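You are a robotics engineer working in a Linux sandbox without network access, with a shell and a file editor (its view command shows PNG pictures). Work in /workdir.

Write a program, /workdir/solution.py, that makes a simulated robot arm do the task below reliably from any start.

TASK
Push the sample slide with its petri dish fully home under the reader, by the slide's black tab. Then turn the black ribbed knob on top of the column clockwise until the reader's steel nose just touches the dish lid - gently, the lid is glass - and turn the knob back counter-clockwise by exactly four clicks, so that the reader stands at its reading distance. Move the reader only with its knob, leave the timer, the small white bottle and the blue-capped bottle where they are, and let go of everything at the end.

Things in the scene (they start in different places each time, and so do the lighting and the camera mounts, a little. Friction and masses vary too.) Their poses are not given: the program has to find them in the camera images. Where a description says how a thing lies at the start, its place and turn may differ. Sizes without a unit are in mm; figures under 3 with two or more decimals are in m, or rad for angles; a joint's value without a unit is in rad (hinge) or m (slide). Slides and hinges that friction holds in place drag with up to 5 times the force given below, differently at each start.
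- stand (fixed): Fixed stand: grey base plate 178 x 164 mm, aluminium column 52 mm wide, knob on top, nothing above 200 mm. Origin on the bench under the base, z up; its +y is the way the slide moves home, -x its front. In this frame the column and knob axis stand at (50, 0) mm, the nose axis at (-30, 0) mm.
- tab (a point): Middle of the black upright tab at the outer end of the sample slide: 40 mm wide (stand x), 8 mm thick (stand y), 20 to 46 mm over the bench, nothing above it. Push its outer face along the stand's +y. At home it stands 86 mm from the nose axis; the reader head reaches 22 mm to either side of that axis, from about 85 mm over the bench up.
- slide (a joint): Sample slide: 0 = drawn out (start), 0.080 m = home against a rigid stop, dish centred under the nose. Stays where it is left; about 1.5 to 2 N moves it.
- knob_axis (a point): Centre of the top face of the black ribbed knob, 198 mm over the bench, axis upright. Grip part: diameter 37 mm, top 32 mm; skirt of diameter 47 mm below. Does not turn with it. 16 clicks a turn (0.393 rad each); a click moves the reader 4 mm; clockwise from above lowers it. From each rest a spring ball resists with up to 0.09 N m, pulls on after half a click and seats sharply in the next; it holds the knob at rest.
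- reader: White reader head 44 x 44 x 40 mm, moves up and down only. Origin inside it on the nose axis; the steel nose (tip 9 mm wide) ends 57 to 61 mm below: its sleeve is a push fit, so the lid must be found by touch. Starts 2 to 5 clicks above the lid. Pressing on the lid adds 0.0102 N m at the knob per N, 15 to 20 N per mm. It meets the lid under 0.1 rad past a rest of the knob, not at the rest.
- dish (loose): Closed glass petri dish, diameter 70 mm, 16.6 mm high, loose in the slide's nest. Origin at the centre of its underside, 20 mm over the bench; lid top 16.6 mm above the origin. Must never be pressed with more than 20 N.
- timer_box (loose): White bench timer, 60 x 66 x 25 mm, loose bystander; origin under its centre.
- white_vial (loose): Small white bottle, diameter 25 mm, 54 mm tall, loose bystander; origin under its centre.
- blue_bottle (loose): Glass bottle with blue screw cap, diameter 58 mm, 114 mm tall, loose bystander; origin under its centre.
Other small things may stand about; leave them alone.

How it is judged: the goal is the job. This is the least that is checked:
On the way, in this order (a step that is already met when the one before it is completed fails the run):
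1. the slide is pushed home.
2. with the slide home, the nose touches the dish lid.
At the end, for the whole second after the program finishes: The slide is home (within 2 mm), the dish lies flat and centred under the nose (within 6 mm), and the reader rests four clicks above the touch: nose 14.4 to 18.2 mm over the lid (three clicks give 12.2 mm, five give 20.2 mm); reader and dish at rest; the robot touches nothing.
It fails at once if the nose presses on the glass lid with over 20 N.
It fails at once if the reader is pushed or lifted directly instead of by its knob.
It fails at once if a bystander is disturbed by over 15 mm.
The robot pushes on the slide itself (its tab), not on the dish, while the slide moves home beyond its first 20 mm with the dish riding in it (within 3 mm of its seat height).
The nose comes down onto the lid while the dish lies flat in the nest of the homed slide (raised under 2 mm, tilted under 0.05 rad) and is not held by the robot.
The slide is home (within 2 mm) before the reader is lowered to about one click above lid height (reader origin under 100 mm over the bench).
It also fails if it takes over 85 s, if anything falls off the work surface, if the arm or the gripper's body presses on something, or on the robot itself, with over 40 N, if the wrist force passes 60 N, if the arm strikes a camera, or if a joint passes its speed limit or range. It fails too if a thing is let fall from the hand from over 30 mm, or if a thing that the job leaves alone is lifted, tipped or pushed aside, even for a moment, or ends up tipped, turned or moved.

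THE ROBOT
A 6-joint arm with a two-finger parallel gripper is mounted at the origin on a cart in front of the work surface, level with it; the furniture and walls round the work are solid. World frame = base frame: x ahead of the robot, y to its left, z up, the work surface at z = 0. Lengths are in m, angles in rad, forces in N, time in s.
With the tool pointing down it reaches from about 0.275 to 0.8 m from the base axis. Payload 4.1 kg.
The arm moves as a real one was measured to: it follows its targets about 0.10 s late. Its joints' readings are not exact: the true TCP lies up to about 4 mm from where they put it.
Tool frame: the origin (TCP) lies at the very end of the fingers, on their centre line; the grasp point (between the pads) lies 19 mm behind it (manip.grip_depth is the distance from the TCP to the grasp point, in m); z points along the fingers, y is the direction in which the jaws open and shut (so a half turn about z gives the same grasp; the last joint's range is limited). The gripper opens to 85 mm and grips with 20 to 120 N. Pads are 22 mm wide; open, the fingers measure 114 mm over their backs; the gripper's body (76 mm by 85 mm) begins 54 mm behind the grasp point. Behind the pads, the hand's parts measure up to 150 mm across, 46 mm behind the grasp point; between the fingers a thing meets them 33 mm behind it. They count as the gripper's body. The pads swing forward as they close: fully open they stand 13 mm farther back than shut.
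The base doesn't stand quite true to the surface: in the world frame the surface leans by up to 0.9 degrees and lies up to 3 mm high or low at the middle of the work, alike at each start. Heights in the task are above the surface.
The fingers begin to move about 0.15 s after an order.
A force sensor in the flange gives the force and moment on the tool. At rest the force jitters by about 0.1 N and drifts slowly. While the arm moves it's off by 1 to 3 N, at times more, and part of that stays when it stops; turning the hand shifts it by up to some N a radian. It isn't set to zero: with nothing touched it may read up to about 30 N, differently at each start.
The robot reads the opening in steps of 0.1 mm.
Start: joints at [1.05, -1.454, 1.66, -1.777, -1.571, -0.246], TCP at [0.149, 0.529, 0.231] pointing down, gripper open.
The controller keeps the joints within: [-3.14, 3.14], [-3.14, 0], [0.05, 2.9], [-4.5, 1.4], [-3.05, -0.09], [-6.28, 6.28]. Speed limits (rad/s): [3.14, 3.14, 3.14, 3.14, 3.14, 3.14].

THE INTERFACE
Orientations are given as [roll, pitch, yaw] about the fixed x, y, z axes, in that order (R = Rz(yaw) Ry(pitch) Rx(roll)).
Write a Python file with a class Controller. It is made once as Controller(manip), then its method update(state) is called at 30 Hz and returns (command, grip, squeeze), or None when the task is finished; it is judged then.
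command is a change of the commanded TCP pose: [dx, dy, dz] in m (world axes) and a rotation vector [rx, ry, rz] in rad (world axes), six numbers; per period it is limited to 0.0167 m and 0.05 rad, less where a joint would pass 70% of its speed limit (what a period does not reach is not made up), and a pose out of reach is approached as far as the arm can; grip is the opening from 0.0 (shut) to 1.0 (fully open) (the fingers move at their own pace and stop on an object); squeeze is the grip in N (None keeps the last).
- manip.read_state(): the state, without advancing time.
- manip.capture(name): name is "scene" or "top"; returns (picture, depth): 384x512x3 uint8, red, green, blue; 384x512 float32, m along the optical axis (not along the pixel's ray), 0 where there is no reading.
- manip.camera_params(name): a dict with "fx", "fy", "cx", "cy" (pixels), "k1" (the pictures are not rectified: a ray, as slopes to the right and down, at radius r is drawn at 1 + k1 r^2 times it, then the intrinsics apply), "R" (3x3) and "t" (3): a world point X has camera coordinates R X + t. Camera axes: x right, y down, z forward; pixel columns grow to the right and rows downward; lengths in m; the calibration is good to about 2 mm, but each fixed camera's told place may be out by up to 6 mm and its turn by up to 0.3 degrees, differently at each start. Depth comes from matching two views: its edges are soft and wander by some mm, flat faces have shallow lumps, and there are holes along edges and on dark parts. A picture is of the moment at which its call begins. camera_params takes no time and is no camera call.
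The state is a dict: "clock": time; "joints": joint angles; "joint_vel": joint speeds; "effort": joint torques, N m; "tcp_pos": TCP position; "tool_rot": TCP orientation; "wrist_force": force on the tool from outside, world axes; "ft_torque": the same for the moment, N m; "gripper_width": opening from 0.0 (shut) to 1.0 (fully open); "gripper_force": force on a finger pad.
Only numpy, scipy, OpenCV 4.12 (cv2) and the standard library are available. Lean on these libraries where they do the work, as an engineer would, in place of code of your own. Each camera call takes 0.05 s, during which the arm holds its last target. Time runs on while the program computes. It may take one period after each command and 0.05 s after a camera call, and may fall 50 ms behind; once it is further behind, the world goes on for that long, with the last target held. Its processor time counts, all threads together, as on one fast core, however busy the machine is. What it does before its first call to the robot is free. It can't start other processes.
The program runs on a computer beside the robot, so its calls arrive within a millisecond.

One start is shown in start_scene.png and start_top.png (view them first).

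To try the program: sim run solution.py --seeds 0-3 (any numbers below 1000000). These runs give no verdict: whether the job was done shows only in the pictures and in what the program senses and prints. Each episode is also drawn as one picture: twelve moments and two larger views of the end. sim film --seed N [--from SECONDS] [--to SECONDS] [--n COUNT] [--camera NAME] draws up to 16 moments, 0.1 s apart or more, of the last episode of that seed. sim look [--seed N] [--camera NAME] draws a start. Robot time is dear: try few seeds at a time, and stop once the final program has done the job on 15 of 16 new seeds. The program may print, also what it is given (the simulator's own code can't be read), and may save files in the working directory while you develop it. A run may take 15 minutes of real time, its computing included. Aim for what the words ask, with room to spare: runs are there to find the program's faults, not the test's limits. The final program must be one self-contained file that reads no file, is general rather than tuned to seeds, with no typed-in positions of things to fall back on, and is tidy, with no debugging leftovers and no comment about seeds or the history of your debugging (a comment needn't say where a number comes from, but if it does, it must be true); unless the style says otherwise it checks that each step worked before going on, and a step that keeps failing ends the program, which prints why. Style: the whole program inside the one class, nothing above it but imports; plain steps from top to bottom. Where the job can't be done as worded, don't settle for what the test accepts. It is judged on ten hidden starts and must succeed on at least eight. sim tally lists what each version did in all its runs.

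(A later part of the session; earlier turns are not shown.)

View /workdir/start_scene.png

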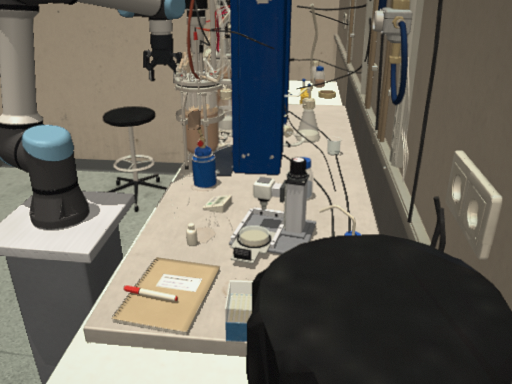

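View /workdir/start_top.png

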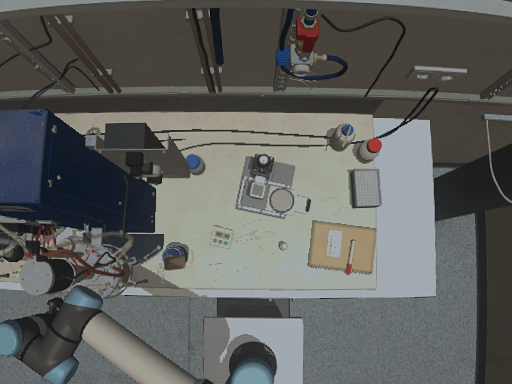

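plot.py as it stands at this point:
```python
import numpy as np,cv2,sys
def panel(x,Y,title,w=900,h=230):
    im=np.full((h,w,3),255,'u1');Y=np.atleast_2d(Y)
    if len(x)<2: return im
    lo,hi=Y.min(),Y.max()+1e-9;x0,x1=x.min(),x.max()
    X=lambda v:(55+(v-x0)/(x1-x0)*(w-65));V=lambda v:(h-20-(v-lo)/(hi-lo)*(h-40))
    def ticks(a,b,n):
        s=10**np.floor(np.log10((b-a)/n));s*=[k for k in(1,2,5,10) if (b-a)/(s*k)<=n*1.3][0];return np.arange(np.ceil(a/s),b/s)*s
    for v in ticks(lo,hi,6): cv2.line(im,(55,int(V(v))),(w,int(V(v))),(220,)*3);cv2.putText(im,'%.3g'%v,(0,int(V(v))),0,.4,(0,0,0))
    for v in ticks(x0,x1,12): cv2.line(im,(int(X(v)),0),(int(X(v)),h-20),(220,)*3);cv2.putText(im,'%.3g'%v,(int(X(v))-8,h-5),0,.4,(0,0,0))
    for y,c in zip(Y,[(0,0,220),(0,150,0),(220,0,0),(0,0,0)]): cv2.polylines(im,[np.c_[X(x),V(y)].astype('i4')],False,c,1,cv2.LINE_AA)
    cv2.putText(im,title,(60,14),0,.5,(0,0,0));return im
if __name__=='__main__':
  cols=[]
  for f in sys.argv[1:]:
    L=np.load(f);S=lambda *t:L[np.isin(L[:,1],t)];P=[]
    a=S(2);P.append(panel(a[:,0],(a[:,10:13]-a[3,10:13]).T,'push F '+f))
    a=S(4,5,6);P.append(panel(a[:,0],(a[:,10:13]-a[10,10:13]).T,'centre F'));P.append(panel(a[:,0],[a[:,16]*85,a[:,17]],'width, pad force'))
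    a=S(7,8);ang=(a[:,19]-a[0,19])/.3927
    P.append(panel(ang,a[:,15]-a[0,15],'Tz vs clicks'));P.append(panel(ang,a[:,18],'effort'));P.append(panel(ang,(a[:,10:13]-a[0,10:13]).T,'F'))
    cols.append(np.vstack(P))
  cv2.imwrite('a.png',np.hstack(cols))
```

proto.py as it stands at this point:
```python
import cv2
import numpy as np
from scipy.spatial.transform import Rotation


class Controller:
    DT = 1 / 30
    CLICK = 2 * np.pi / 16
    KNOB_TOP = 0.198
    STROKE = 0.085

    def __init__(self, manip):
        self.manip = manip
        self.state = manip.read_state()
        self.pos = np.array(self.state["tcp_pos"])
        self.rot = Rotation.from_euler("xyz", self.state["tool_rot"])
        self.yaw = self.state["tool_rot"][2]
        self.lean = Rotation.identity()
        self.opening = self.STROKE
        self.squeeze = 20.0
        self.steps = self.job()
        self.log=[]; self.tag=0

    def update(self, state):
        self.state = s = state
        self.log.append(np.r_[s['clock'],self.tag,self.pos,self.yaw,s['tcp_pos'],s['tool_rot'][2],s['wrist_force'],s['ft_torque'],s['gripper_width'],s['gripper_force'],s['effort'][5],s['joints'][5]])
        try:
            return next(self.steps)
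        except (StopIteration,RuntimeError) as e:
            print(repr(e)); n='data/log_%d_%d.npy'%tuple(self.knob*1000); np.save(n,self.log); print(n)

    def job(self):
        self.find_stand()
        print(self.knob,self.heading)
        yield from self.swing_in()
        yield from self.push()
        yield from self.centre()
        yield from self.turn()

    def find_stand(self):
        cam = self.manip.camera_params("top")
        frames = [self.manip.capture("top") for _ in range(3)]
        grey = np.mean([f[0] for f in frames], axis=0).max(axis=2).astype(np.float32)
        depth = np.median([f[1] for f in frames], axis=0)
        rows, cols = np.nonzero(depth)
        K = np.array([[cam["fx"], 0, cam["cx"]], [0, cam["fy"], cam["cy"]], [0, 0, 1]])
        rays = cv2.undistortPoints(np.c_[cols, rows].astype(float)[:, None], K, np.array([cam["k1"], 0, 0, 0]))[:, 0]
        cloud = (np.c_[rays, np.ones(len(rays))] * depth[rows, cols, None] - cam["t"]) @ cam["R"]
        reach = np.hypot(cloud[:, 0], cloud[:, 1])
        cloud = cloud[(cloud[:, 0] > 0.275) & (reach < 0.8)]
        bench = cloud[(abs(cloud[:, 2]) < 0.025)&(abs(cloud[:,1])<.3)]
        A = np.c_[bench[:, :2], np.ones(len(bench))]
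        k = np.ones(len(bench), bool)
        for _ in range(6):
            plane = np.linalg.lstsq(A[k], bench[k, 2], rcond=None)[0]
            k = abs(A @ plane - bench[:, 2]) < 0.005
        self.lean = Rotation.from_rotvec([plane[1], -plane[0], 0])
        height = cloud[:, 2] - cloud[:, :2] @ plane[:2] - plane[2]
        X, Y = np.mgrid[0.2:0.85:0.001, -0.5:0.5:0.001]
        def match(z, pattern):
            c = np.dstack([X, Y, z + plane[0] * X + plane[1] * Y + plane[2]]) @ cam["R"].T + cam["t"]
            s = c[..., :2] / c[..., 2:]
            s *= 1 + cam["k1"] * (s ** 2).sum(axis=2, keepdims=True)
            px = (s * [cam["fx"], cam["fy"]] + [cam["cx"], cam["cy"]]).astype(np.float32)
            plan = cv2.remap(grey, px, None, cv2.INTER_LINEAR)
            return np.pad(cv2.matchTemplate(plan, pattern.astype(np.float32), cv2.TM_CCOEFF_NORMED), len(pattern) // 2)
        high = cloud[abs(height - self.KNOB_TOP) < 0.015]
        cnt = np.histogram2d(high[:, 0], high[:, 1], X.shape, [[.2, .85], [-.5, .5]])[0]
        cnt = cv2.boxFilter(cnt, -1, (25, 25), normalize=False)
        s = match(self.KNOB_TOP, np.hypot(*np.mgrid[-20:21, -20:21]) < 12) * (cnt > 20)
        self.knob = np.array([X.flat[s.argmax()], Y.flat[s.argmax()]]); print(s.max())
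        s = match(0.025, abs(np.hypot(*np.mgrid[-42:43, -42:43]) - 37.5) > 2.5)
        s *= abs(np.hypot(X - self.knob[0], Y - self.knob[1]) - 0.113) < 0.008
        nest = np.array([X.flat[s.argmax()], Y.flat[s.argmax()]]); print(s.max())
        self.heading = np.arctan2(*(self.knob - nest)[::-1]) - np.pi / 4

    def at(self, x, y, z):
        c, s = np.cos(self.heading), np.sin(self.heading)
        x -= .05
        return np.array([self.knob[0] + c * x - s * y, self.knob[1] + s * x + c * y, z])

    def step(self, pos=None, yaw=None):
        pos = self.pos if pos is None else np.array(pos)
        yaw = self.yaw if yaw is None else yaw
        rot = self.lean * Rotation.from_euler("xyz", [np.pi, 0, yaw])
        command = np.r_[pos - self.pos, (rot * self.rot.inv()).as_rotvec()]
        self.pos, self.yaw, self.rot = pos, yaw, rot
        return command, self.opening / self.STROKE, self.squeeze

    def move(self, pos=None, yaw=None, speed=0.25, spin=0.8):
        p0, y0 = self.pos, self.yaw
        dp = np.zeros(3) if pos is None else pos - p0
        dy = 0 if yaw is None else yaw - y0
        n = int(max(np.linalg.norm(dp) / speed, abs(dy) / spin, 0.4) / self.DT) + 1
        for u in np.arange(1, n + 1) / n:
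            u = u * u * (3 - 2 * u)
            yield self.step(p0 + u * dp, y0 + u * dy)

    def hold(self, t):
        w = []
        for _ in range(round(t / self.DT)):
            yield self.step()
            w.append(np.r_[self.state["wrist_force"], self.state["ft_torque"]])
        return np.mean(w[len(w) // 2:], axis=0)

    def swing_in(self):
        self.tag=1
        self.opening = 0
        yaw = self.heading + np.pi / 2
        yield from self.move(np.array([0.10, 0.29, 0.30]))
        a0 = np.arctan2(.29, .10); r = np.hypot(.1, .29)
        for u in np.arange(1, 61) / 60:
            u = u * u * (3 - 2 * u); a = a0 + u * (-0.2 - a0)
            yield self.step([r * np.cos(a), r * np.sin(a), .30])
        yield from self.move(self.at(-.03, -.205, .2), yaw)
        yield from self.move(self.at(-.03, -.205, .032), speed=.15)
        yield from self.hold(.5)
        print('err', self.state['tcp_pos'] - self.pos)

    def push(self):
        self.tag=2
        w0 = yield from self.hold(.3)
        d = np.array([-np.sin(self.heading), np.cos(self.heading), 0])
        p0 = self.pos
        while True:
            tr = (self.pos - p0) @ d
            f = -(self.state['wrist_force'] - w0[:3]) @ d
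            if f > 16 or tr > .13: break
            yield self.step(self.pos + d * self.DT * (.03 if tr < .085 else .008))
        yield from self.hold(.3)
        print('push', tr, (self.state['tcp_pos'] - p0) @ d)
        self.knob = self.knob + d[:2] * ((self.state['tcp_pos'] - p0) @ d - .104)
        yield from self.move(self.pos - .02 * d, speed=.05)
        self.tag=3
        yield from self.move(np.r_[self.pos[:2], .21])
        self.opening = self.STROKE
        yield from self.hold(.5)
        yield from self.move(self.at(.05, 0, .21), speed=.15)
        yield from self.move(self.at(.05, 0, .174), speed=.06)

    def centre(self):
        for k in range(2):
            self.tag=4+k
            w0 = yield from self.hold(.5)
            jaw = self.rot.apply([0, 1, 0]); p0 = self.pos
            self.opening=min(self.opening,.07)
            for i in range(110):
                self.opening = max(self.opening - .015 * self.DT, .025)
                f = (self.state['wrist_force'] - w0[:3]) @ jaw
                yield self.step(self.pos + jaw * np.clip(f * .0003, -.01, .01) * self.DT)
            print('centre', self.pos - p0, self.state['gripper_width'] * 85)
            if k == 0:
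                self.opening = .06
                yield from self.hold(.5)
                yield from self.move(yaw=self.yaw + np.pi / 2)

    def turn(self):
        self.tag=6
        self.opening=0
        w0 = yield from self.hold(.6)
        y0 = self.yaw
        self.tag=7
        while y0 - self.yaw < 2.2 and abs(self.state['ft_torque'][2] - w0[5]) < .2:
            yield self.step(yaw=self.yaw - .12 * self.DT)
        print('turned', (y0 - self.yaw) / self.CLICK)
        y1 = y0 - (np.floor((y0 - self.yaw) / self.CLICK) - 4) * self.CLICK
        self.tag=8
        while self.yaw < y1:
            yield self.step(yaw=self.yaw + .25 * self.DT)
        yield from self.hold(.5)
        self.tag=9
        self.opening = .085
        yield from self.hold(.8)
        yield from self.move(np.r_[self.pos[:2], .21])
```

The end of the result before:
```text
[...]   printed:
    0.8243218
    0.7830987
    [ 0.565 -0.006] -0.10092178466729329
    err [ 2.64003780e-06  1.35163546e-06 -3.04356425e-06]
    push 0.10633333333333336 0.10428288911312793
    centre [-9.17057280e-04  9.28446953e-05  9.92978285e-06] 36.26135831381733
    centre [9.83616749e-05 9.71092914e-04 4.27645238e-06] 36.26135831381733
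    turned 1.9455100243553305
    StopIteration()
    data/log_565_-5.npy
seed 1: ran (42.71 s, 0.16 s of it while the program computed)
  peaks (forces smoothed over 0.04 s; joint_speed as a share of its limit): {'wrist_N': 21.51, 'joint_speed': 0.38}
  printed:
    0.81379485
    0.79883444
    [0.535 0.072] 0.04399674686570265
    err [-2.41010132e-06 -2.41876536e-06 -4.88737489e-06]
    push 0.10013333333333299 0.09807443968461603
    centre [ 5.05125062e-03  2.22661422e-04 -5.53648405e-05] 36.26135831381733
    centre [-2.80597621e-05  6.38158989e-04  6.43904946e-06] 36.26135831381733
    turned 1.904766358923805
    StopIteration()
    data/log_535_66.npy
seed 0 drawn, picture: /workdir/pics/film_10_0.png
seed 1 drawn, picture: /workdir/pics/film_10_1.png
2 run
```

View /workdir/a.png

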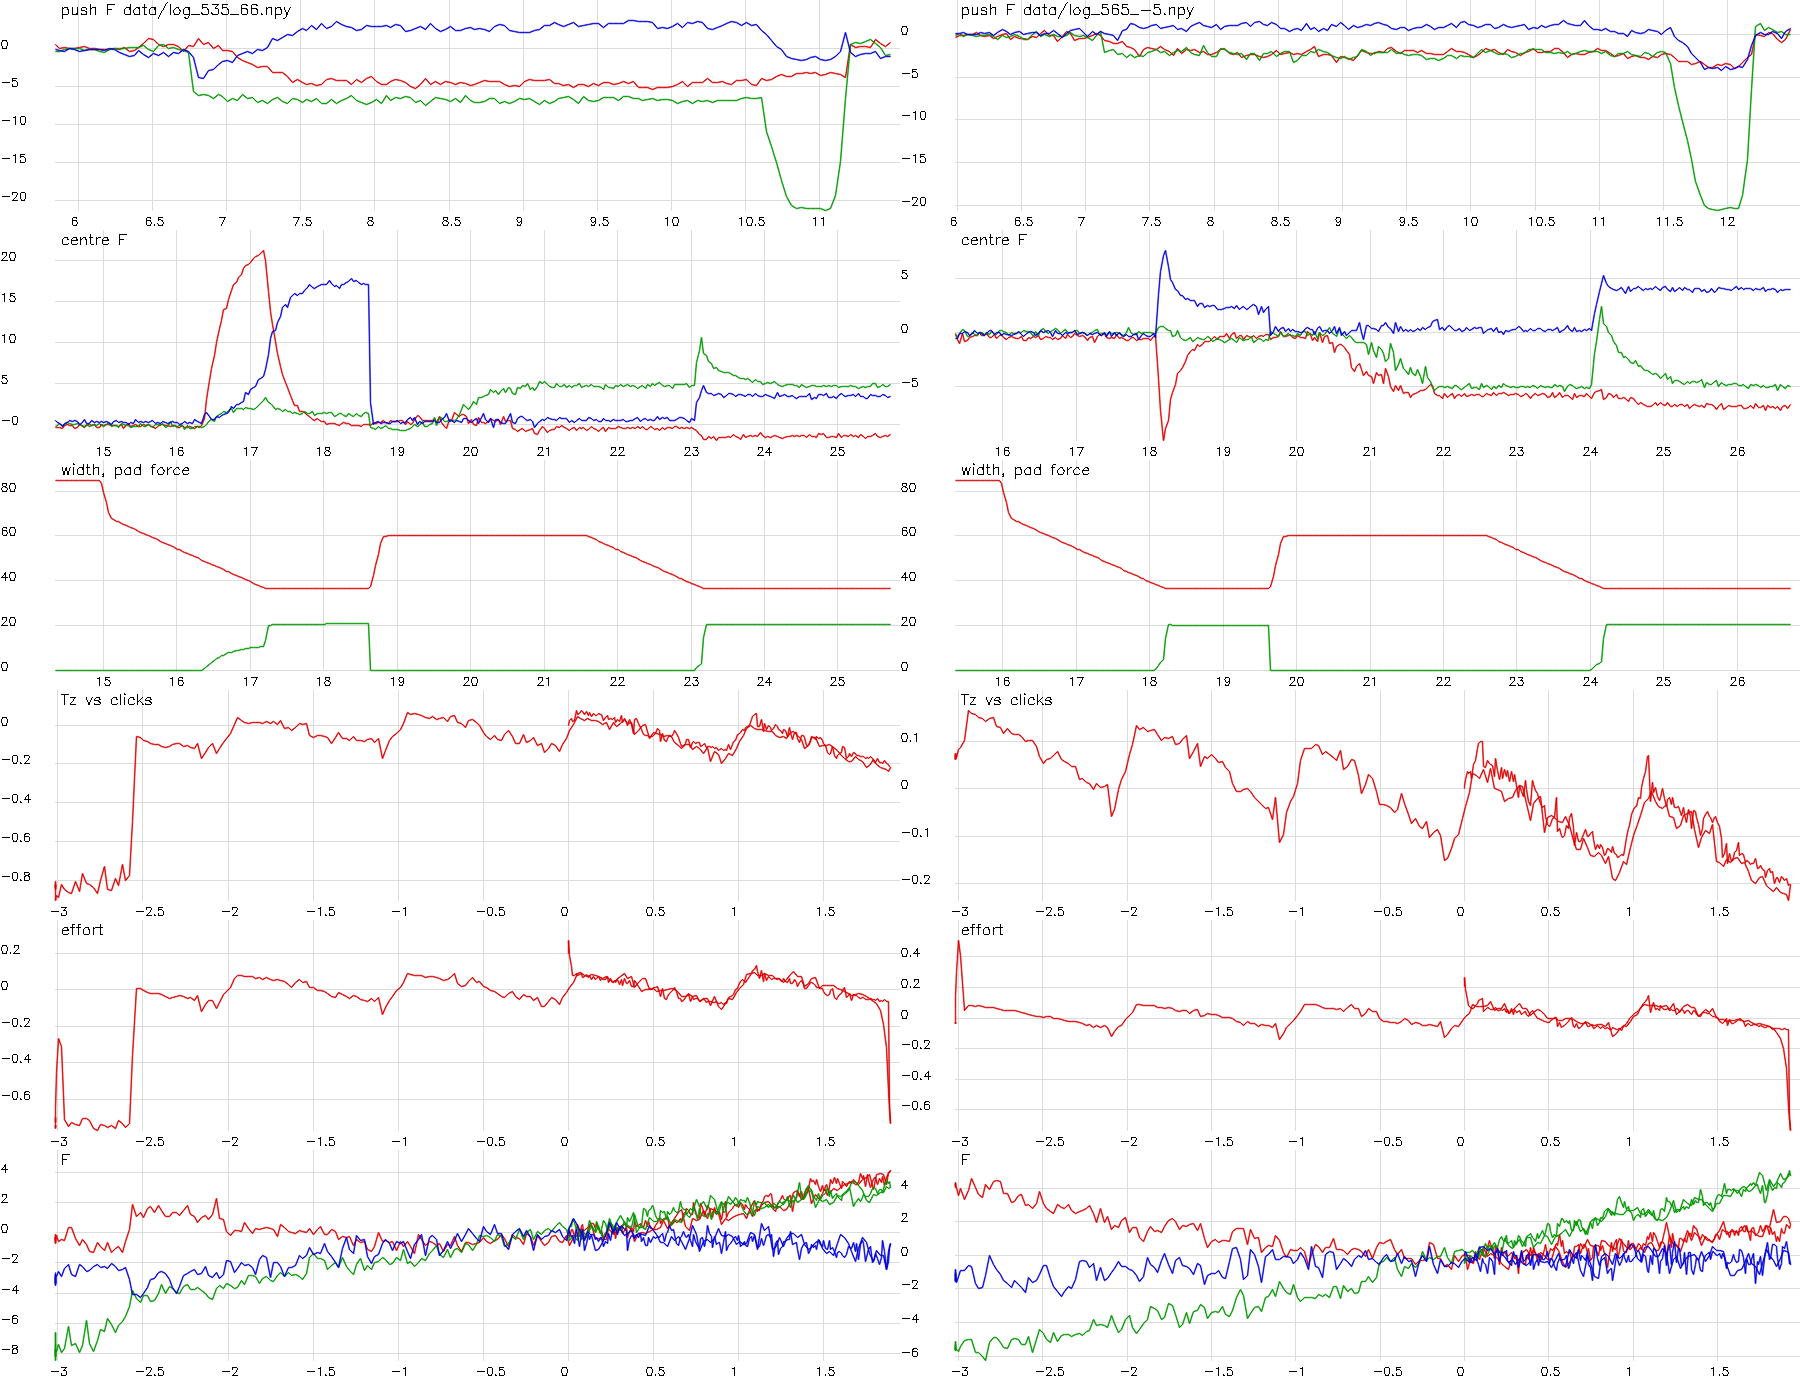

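```bash
cd /workdir; mkdir -p old; mv data/log* old/; python3 - <<'E'
s=open('proto.py').read()
s=s.replace("""        while y0 - self.yaw < 2.2 and abs(self.state['ft_torque'][2] - w0[5]) < .2:
            yield self.step(yaw=self.yaw - .12 * self.DT)
""","""        q0=self.state['joints'][5]; A=[];T=[];E=[]
        while y0 - self.yaw < 2.2:
            yield self.step(yaw=self.yaw - .1 * self.DT)
            a=self.state['joints'][5]-q0; A.append(a);T.append(self.state['effort'][5])
            n=round(a/self.CLICK)
            if n>=2:
                E.append(T[-1]-np.interp(a-(n-1)*self.CLICK,A,np.convolve(T,np.ones(5)/5,'same')))
                if len(E)>3 and min(E[-3:])>.055: break
""").replace("self.yaw + .25 * self.DT","min(y1,self.yaw + .25 * self.DT)").replace("f * .0003, -.01, .01","f * .0005, -.015, .015")
open('proto.py','w').write(s)
E
cat > plot2.py <<'E'
from plot import *
R=[]
for f in sys.argv[1:]:
    L=np.load(f);a=L[L[:,1]==7];ang=(a[:,19]-a[0,19])/.3927;a=a[8:];ang=ang[8:]
    R.append(panel(ang,[a[:,18],a[:,15]-a[0,15]+a[0,18]],f,1800,330))
cv2.imwrite('b.png',np.vstack(R))
E
sim run proto.py --seeds 1-4; python3 plot2.py data/log*;python3 plot.py $(ls data/log*|head -2)
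```

View /workdir/b.png

View /workdir/pics/film_10_1.png

```text
seed 1: ran (51.41 s, 0.16 s of it while the program computed)
  peaks (forces smoothed over 0.04 s; joint_speed as a share of its limit): {'wrist_N': 21.48, 'joint_speed': 0.38}
  printed:
    0.81379485
    0.79883444
    [0.535 0.072] 0.04399674686570265
    err [-2.41010132e-06 -2.41876536e-06 -4.88737489e-06]
    push 0.10013333333333299 0.09807443968461603
    centre [ 5.16717785e-03  2.27771546e-04 -5.66354748e-05] 36.26135831381733
    centre [-2.81302652e-05  6.39762430e-04  6.45522825e-06] 36.26135831381733
    turned 4.116807861310455
    StopIteration()
    data/log_535_66.npy
seed 2: ran (48.72 s, 0.13 s of it while the program computed)
  peaks (forces smoothed over 0.04 s; joint_speed as a share of its limit): {'wrist_N': 20.05, 'joint_speed': 0.38}
  printed:
    0.72445244
    0.6580919
    [ 0.612 -0.035] -0.02531104914284865
    err [ 2.48710489e-06  2.39683206e-07 -3.12375290e-06]
    push 0.10659999999999963 0.10442887620156804
    centre [-2.65003989e-03  6.70121189e-05  1.69676924e-05] 36.26135831381733
    centre [9.65993862e-06 3.81127306e-04 3.48157432e-06] 36.26135831381733
    turned 3.1151927527854366
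    StopIteration()
    data/log_612_-34.npy
seed 3: ran (57.42 s, 0.17 s of it while the program computed)
  peaks (forces smoothed over 0.04 s; joint_speed as a share of its limit): {'wrist_N': 20.9, 'joint_speed': 0.38}
  printed:
    0.8635035
    0.7687794
    [ 0.651 -0.058] -0.21195763724261973
    err [ 1.56037152e-06  3.49422401e-06 -6.49500643e-06]
    push 0.11266666666666507 0.11033154722234317
    centre [-6.11217464e-04  1.31530213e-04  6.64260025e-06] 36.26135831381733
    centre [-4.03289455e-05 -1.87414408e-04  1.35678277e-07] 36.26135831381733
    turned 5.1353994970986
    StopIteration()
    data/log_652_-51.npy
seed 4: ran (44.92 s, 0.17 s of it while the program computed)
  peaks (forces smoothed over 0.04 s; joint_speed as a share of its limit): {'wrist_N': 20.32, 'joint_speed': 0.38}
  printed:
    0.86516136
    0.7729816
    [0.648 0.054] -0.16309529221024022
    err [ 2.53684498e-06  2.01590445e-06 -4.51837713e-07]
    push 0.10739999999999988 0.10522886525073609
    centre [ 5.79041466e-03 -9.52671048e-04 -8.35930813e-05] 36.26135831381733
    centre [4.96076498e-05 3.01404308e-04 1.31237382e-06] 36.26135831381733
    turned 2.139042435155123
    StopIteration()
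    data/log_648_55.npy
seed 1 drawn, picture: /workdir/pics/film_14_1.png
seed 2 drawn, picture: /workdir/pics/film_14_2.png
seed 3 drawn, picture: /workdir/pics/film_14_3.png
seed 4 drawn, picture: /workdir/pics/film_14_4.png
4 run
```

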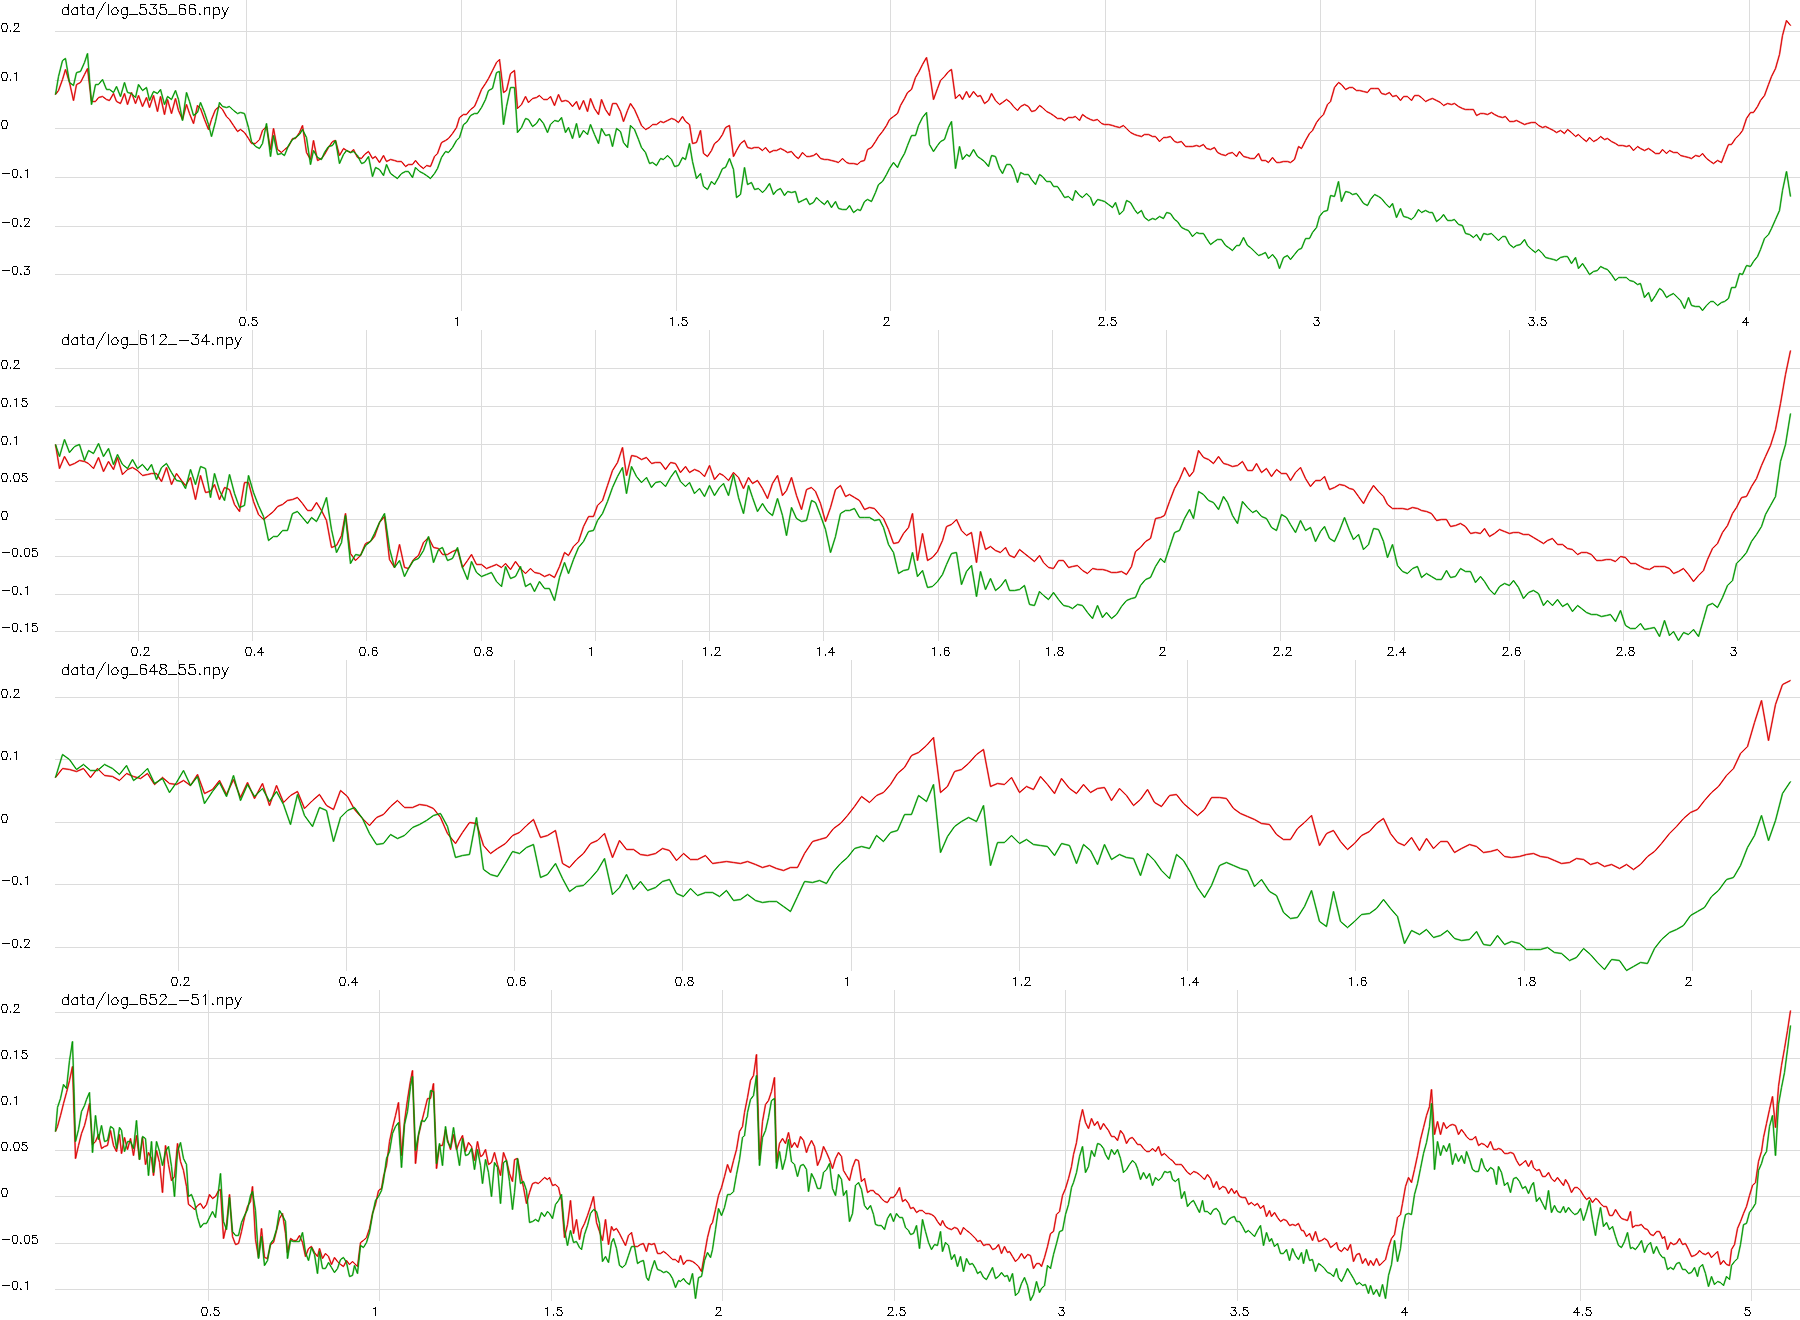

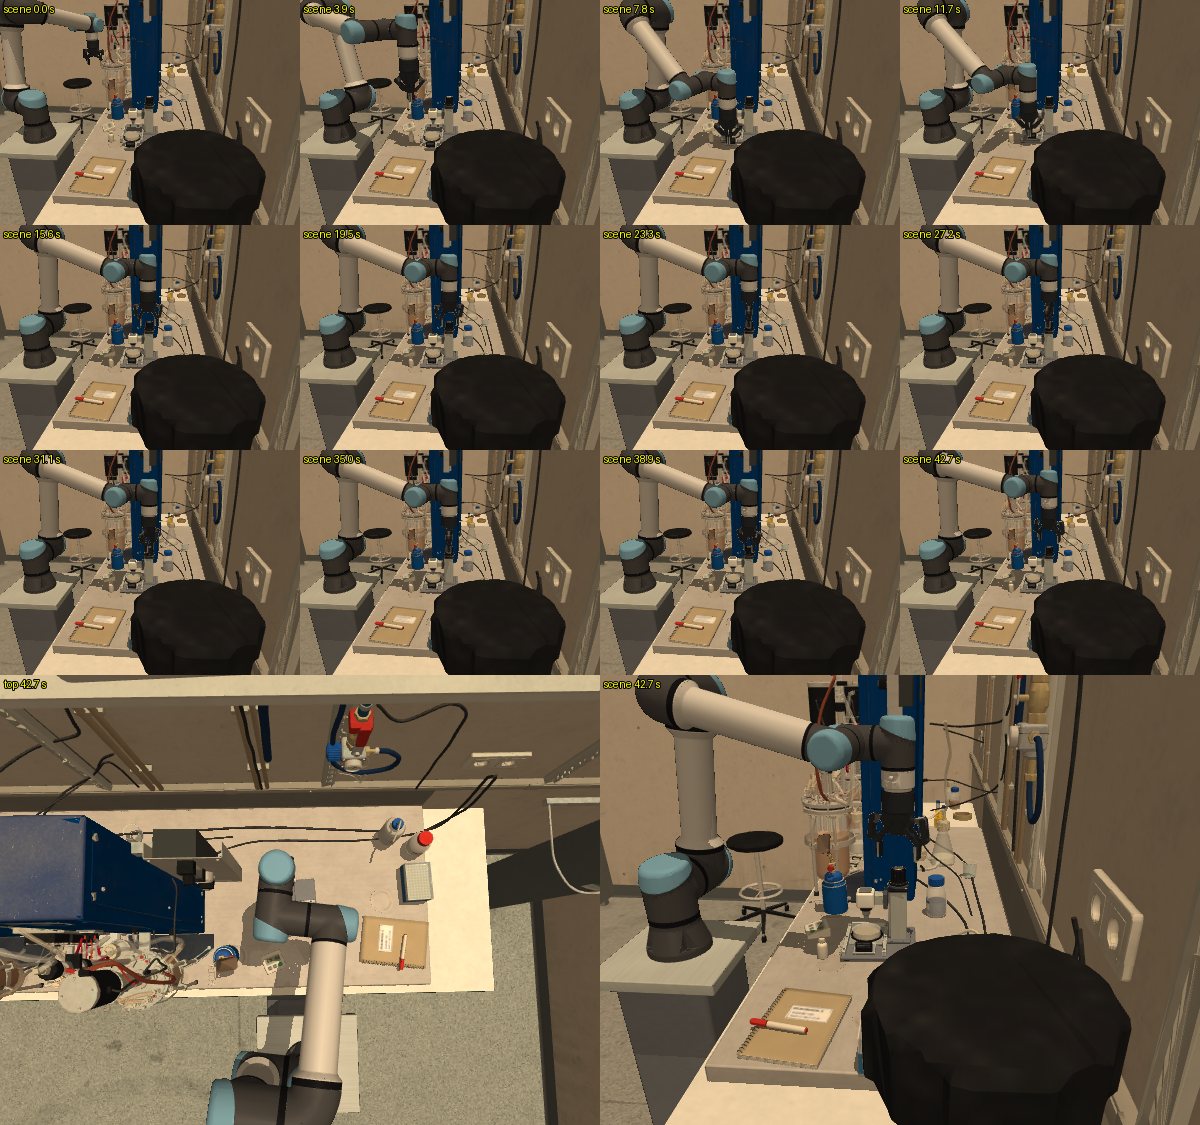

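```bash
cd /workdir; python3 - <<'E'
import numpy as np,glob
np.set_printoptions(precision=3,suppress=True,linewidth=200)
for f in sorted(glob.glob('data/log*')):
    L=np.load(f);i=np.nonzero(L[:,1]==7)[0];a=L[i[-1]-10:i[-1]+12]
    print((a[:,19]-L[i[0],19])/.3927);print(a[:,18]);print(a[:,15]-np.mean(a[:8,15]-a[:8,18]));print()
s=open('proto.py').read()
s=s[:s.index("    def turn")]+'''    def turn(self):
        self.opening=0
        y0=self.yaw
        for k,(sq,v,a,b) in enumerate([(45,.1,0,2.3),(20,.04,.9,1.3),(45,.04,.9,1.3),(80,.04,.9,1.3),(80,.1,1.3,2.3),(45,.04,3.9,4.3),(45,.03,4.9,5.12)]):
            self.tag=6; self.squeeze=sq
            yield from self.move(yaw=y0-a*self.CLICK,spin=.4)
            yield from self.hold(.5)
            self.tag=10+k
            while y0-self.yaw<b*self.CLICK:
                yield self.step(yaw=self.yaw-v*self.DT)
            yield from self.hold(.7)
        yield from self.hold(1)
'''
open('exp.py','w').write(s)
E
mv data/log* old; sim run exp.py --seeds 3; cat > plot3.py <<'E'
from plot import *
L=np.load(sys.argv[1]);R=[]
for t in np.unique(L[L[:,1]>=10,1]):
    a=L[L[:,1]==t];R.append(panel(a[:,0]-a[0,0],np.clip([a[:,18],a[:,15]-np.median(a[:,15]-a[:,18])],-.15,.3),str(t),900,330))
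if len(R)%2:R.append(R[0]*0)
cv2.imwrite('b.png',np.hstack([np.vstack(R[::2]),np.vstack(R[1::2])]))
E
python3 plot3.py data/log*
```

View /workdir/b.png

```text
[4.009 4.018 4.026 4.035 4.043 4.051 4.06  4.068 4.077 4.085 4.094 4.102 4.102 4.094 4.08  4.062 4.043 4.023 4.003 3.982 3.961 3.94 ]
[ 0.034  0.045  0.059  0.069  0.092  0.107  0.124  0.154  0.192  0.224  0.212 -0.354 -0.496 -0.26  -0.094 -0.012  0.014 -0.001 -0.011 -0.029 -0.063 -0.074]
[ 0.036  0.047  0.06   0.084  0.093  0.104  0.122  0.14   0.182  0.221  0.17   0.187  0.15   0.148  0.105  0.074  0.035 -0.01  -0.023 -0.043 -0.085 -0.073]

[3.008 3.016 3.025 3.033 3.041 3.05  3.058 3.067 3.075 3.084 3.092 3.1   3.101 3.093 3.078 3.061 3.042 3.022 3.001 2.98  2.959 2.938]
[ 0.028  0.03   0.043  0.055  0.071  0.083  0.099  0.119  0.154  0.192  0.225 -0.374 -0.507 -0.294 -0.111 -0.04  -0.017 -0.016 -0.014 -0.046 -0.049 -0.073]
[ 0.027  0.034  0.049  0.058  0.07   0.084  0.097  0.109  0.155  0.178  0.22   0.158  0.14   0.131  0.091  0.044 -0.001 -0.01  -0.042 -0.082 -0.093 -0.116]

[2.031 2.04  2.048 2.057 2.065 2.074 2.082 2.091 2.099 2.108 2.116 2.124 2.124 2.116 2.102 2.085 2.065 2.045 2.025 2.004 1.983 1.962]
[ 0.058  0.075  0.086  0.111  0.121  0.159  0.196  0.131  0.19   0.221  0.228 -0.292 -0.423 -0.231 -0.039  0.031  0.047  0.03   0.011 -0.002 -0.023 -0.047]
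[ 0.062  0.081  0.084  0.103  0.132  0.151  0.183  0.142  0.175  0.218  0.237  0.235  0.218  0.201  0.162  0.13   0.077  0.019  0.008 -0.026 -0.047 -0.091]

[5.028 5.036 5.044 5.053 5.061 5.07  5.078 5.087 5.095 5.104 5.112 5.12  5.121 5.112 5.098 5.081 5.062 5.041 5.021 5.    4.979 4.958]
[ 0.05   0.064  0.079  0.095  0.108  0.075  0.12   0.142  0.161  0.18   0.202 -0.31  -0.448 -0.251 -0.064  0.01   0.022  0.009  0.003 -0.016 -0.035 -0.07 ]
[ 0.058  0.066  0.072  0.098  0.11   0.067  0.122  0.141  0.157  0.181  0.207  0.212  0.201  0.189  0.155  0.091  0.06   0.019 -0.004 -0.043 -0.072 -0.089]

seed 3: ran (74.75 s, 0.17 s of it while the program computed)
  peaks (forces smoothed over 0.04 s; joint_speed as a share of its limit): {'wrist_N': 20.9, 'joint_speed': 0.38}
  printed:
    0.8635035
    0.7687794
    [ 0.651 -0.058] -0.21195763724261973
    err [ 1.56037152e-06  3.49422401e-06 -6.49500643e-06]
    push 0.11266666666666507 0.11033154722234317
    centre [-6.11217464e-04  1.31530213e-04  6.64260025e-06] 36.26135831381733
    centre [-4.03289455e-05 -1.87414408e-04  1.35678277e-07] 36.26135831381733
    StopIteration()
    data/log_652_-51.npy
seed 3 drawn, picture: /workdir/pics/film_15_3.png
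1 run
```

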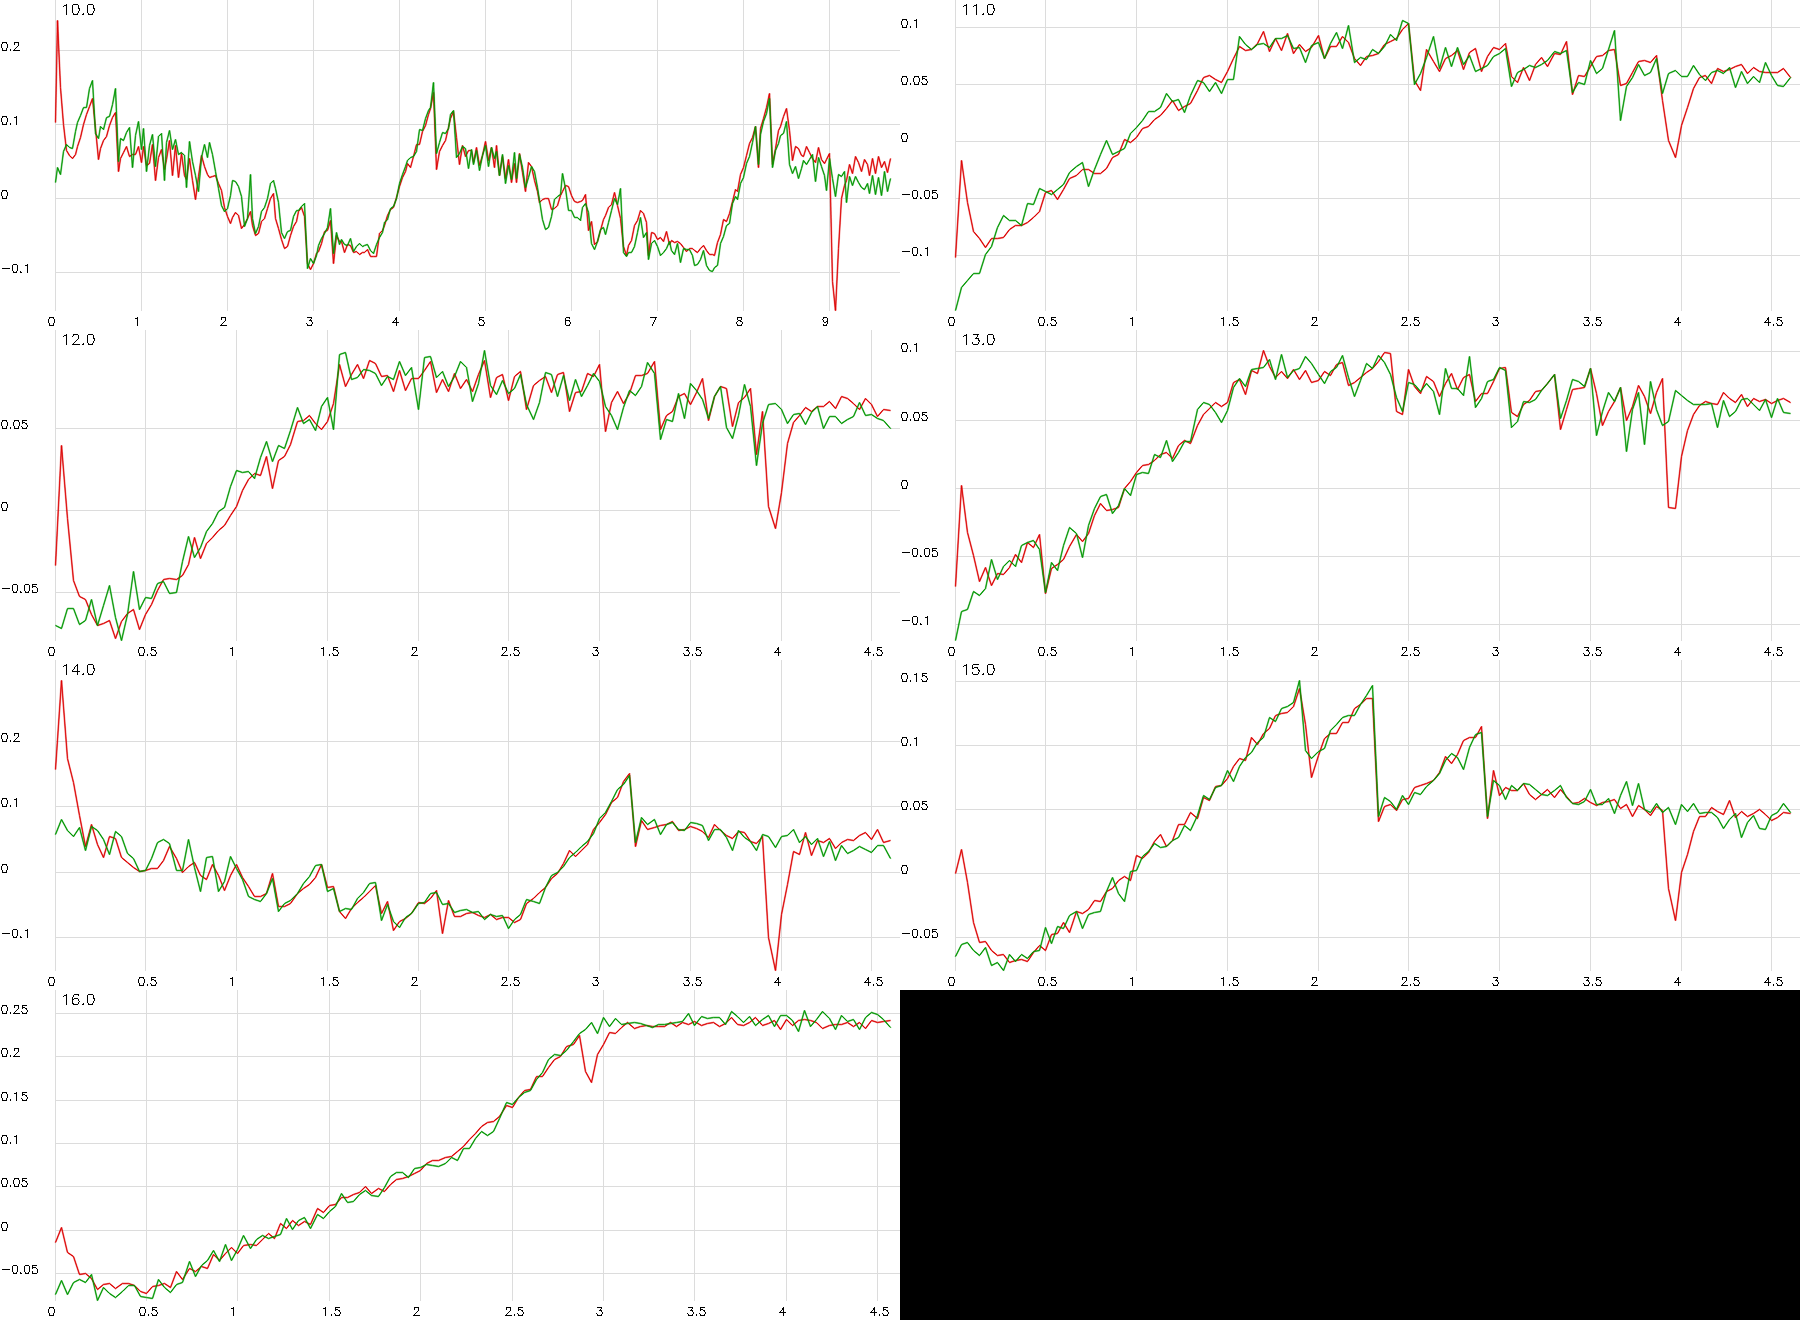

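```bash
cd /workdir; python3 - <<'E'
s=open('proto.py').read()
s=s[:s.index("    def turn")]+'''    def turn(self):
        self.opening=0
        y0=self.yaw; p0=self.pos
        for k,(ds,dz,dy,v,a,b) in enumerate([(0,0,0,.1,.9,1.7),(10,0,0,.1,.9,1.7),(0,1e-4,0,.1,.9,1.7),(0,0,.002,.1,.9,1.7),(10,0,0,.05,3.9,4.3),(0,1e-4,0,.05,3.9,4.3),(0,0,.002,.05,3.9,4.3),(10,0,0,.05,4.9,5.15),(0,1e-4,0,.05,4.9,5.15),(0,0,.002,.05,4.9,5.18)]):
            self.tag=6; self.squeeze=25
            yield from self.move(yaw=y0-a*self.CLICK,spin=.6)
            yield from self.hold(.3)
            self.tag=10+k; i=0; y=self.yaw
            while y0-y<b*self.CLICK:
                i+=1; w=np.sin(i*np.pi/2); y-=v*self.DT
                self.squeeze=25+ds*w/2
                yield self.step(p0+[0,0,dz*w],yaw=y+dy*w)
            yield from self.hold(.5)
'''
open('exp.py','w').write(s)
E
mv data/log* old; sim run exp.py --seeds 3|head -2; sed -i 's/900,330/900,280/' plot3.py
python3 plot3.py data/log*
```

View /workdir/b.png

```text
seed 3: ran (70.52 s, 0.17 s of it while the program computed)
  peaks (forces smoothed over 0.04 s; joint_speed as a share of its limit): {'wrist_N': 20.9, 'joint_speed': 0.38}
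```

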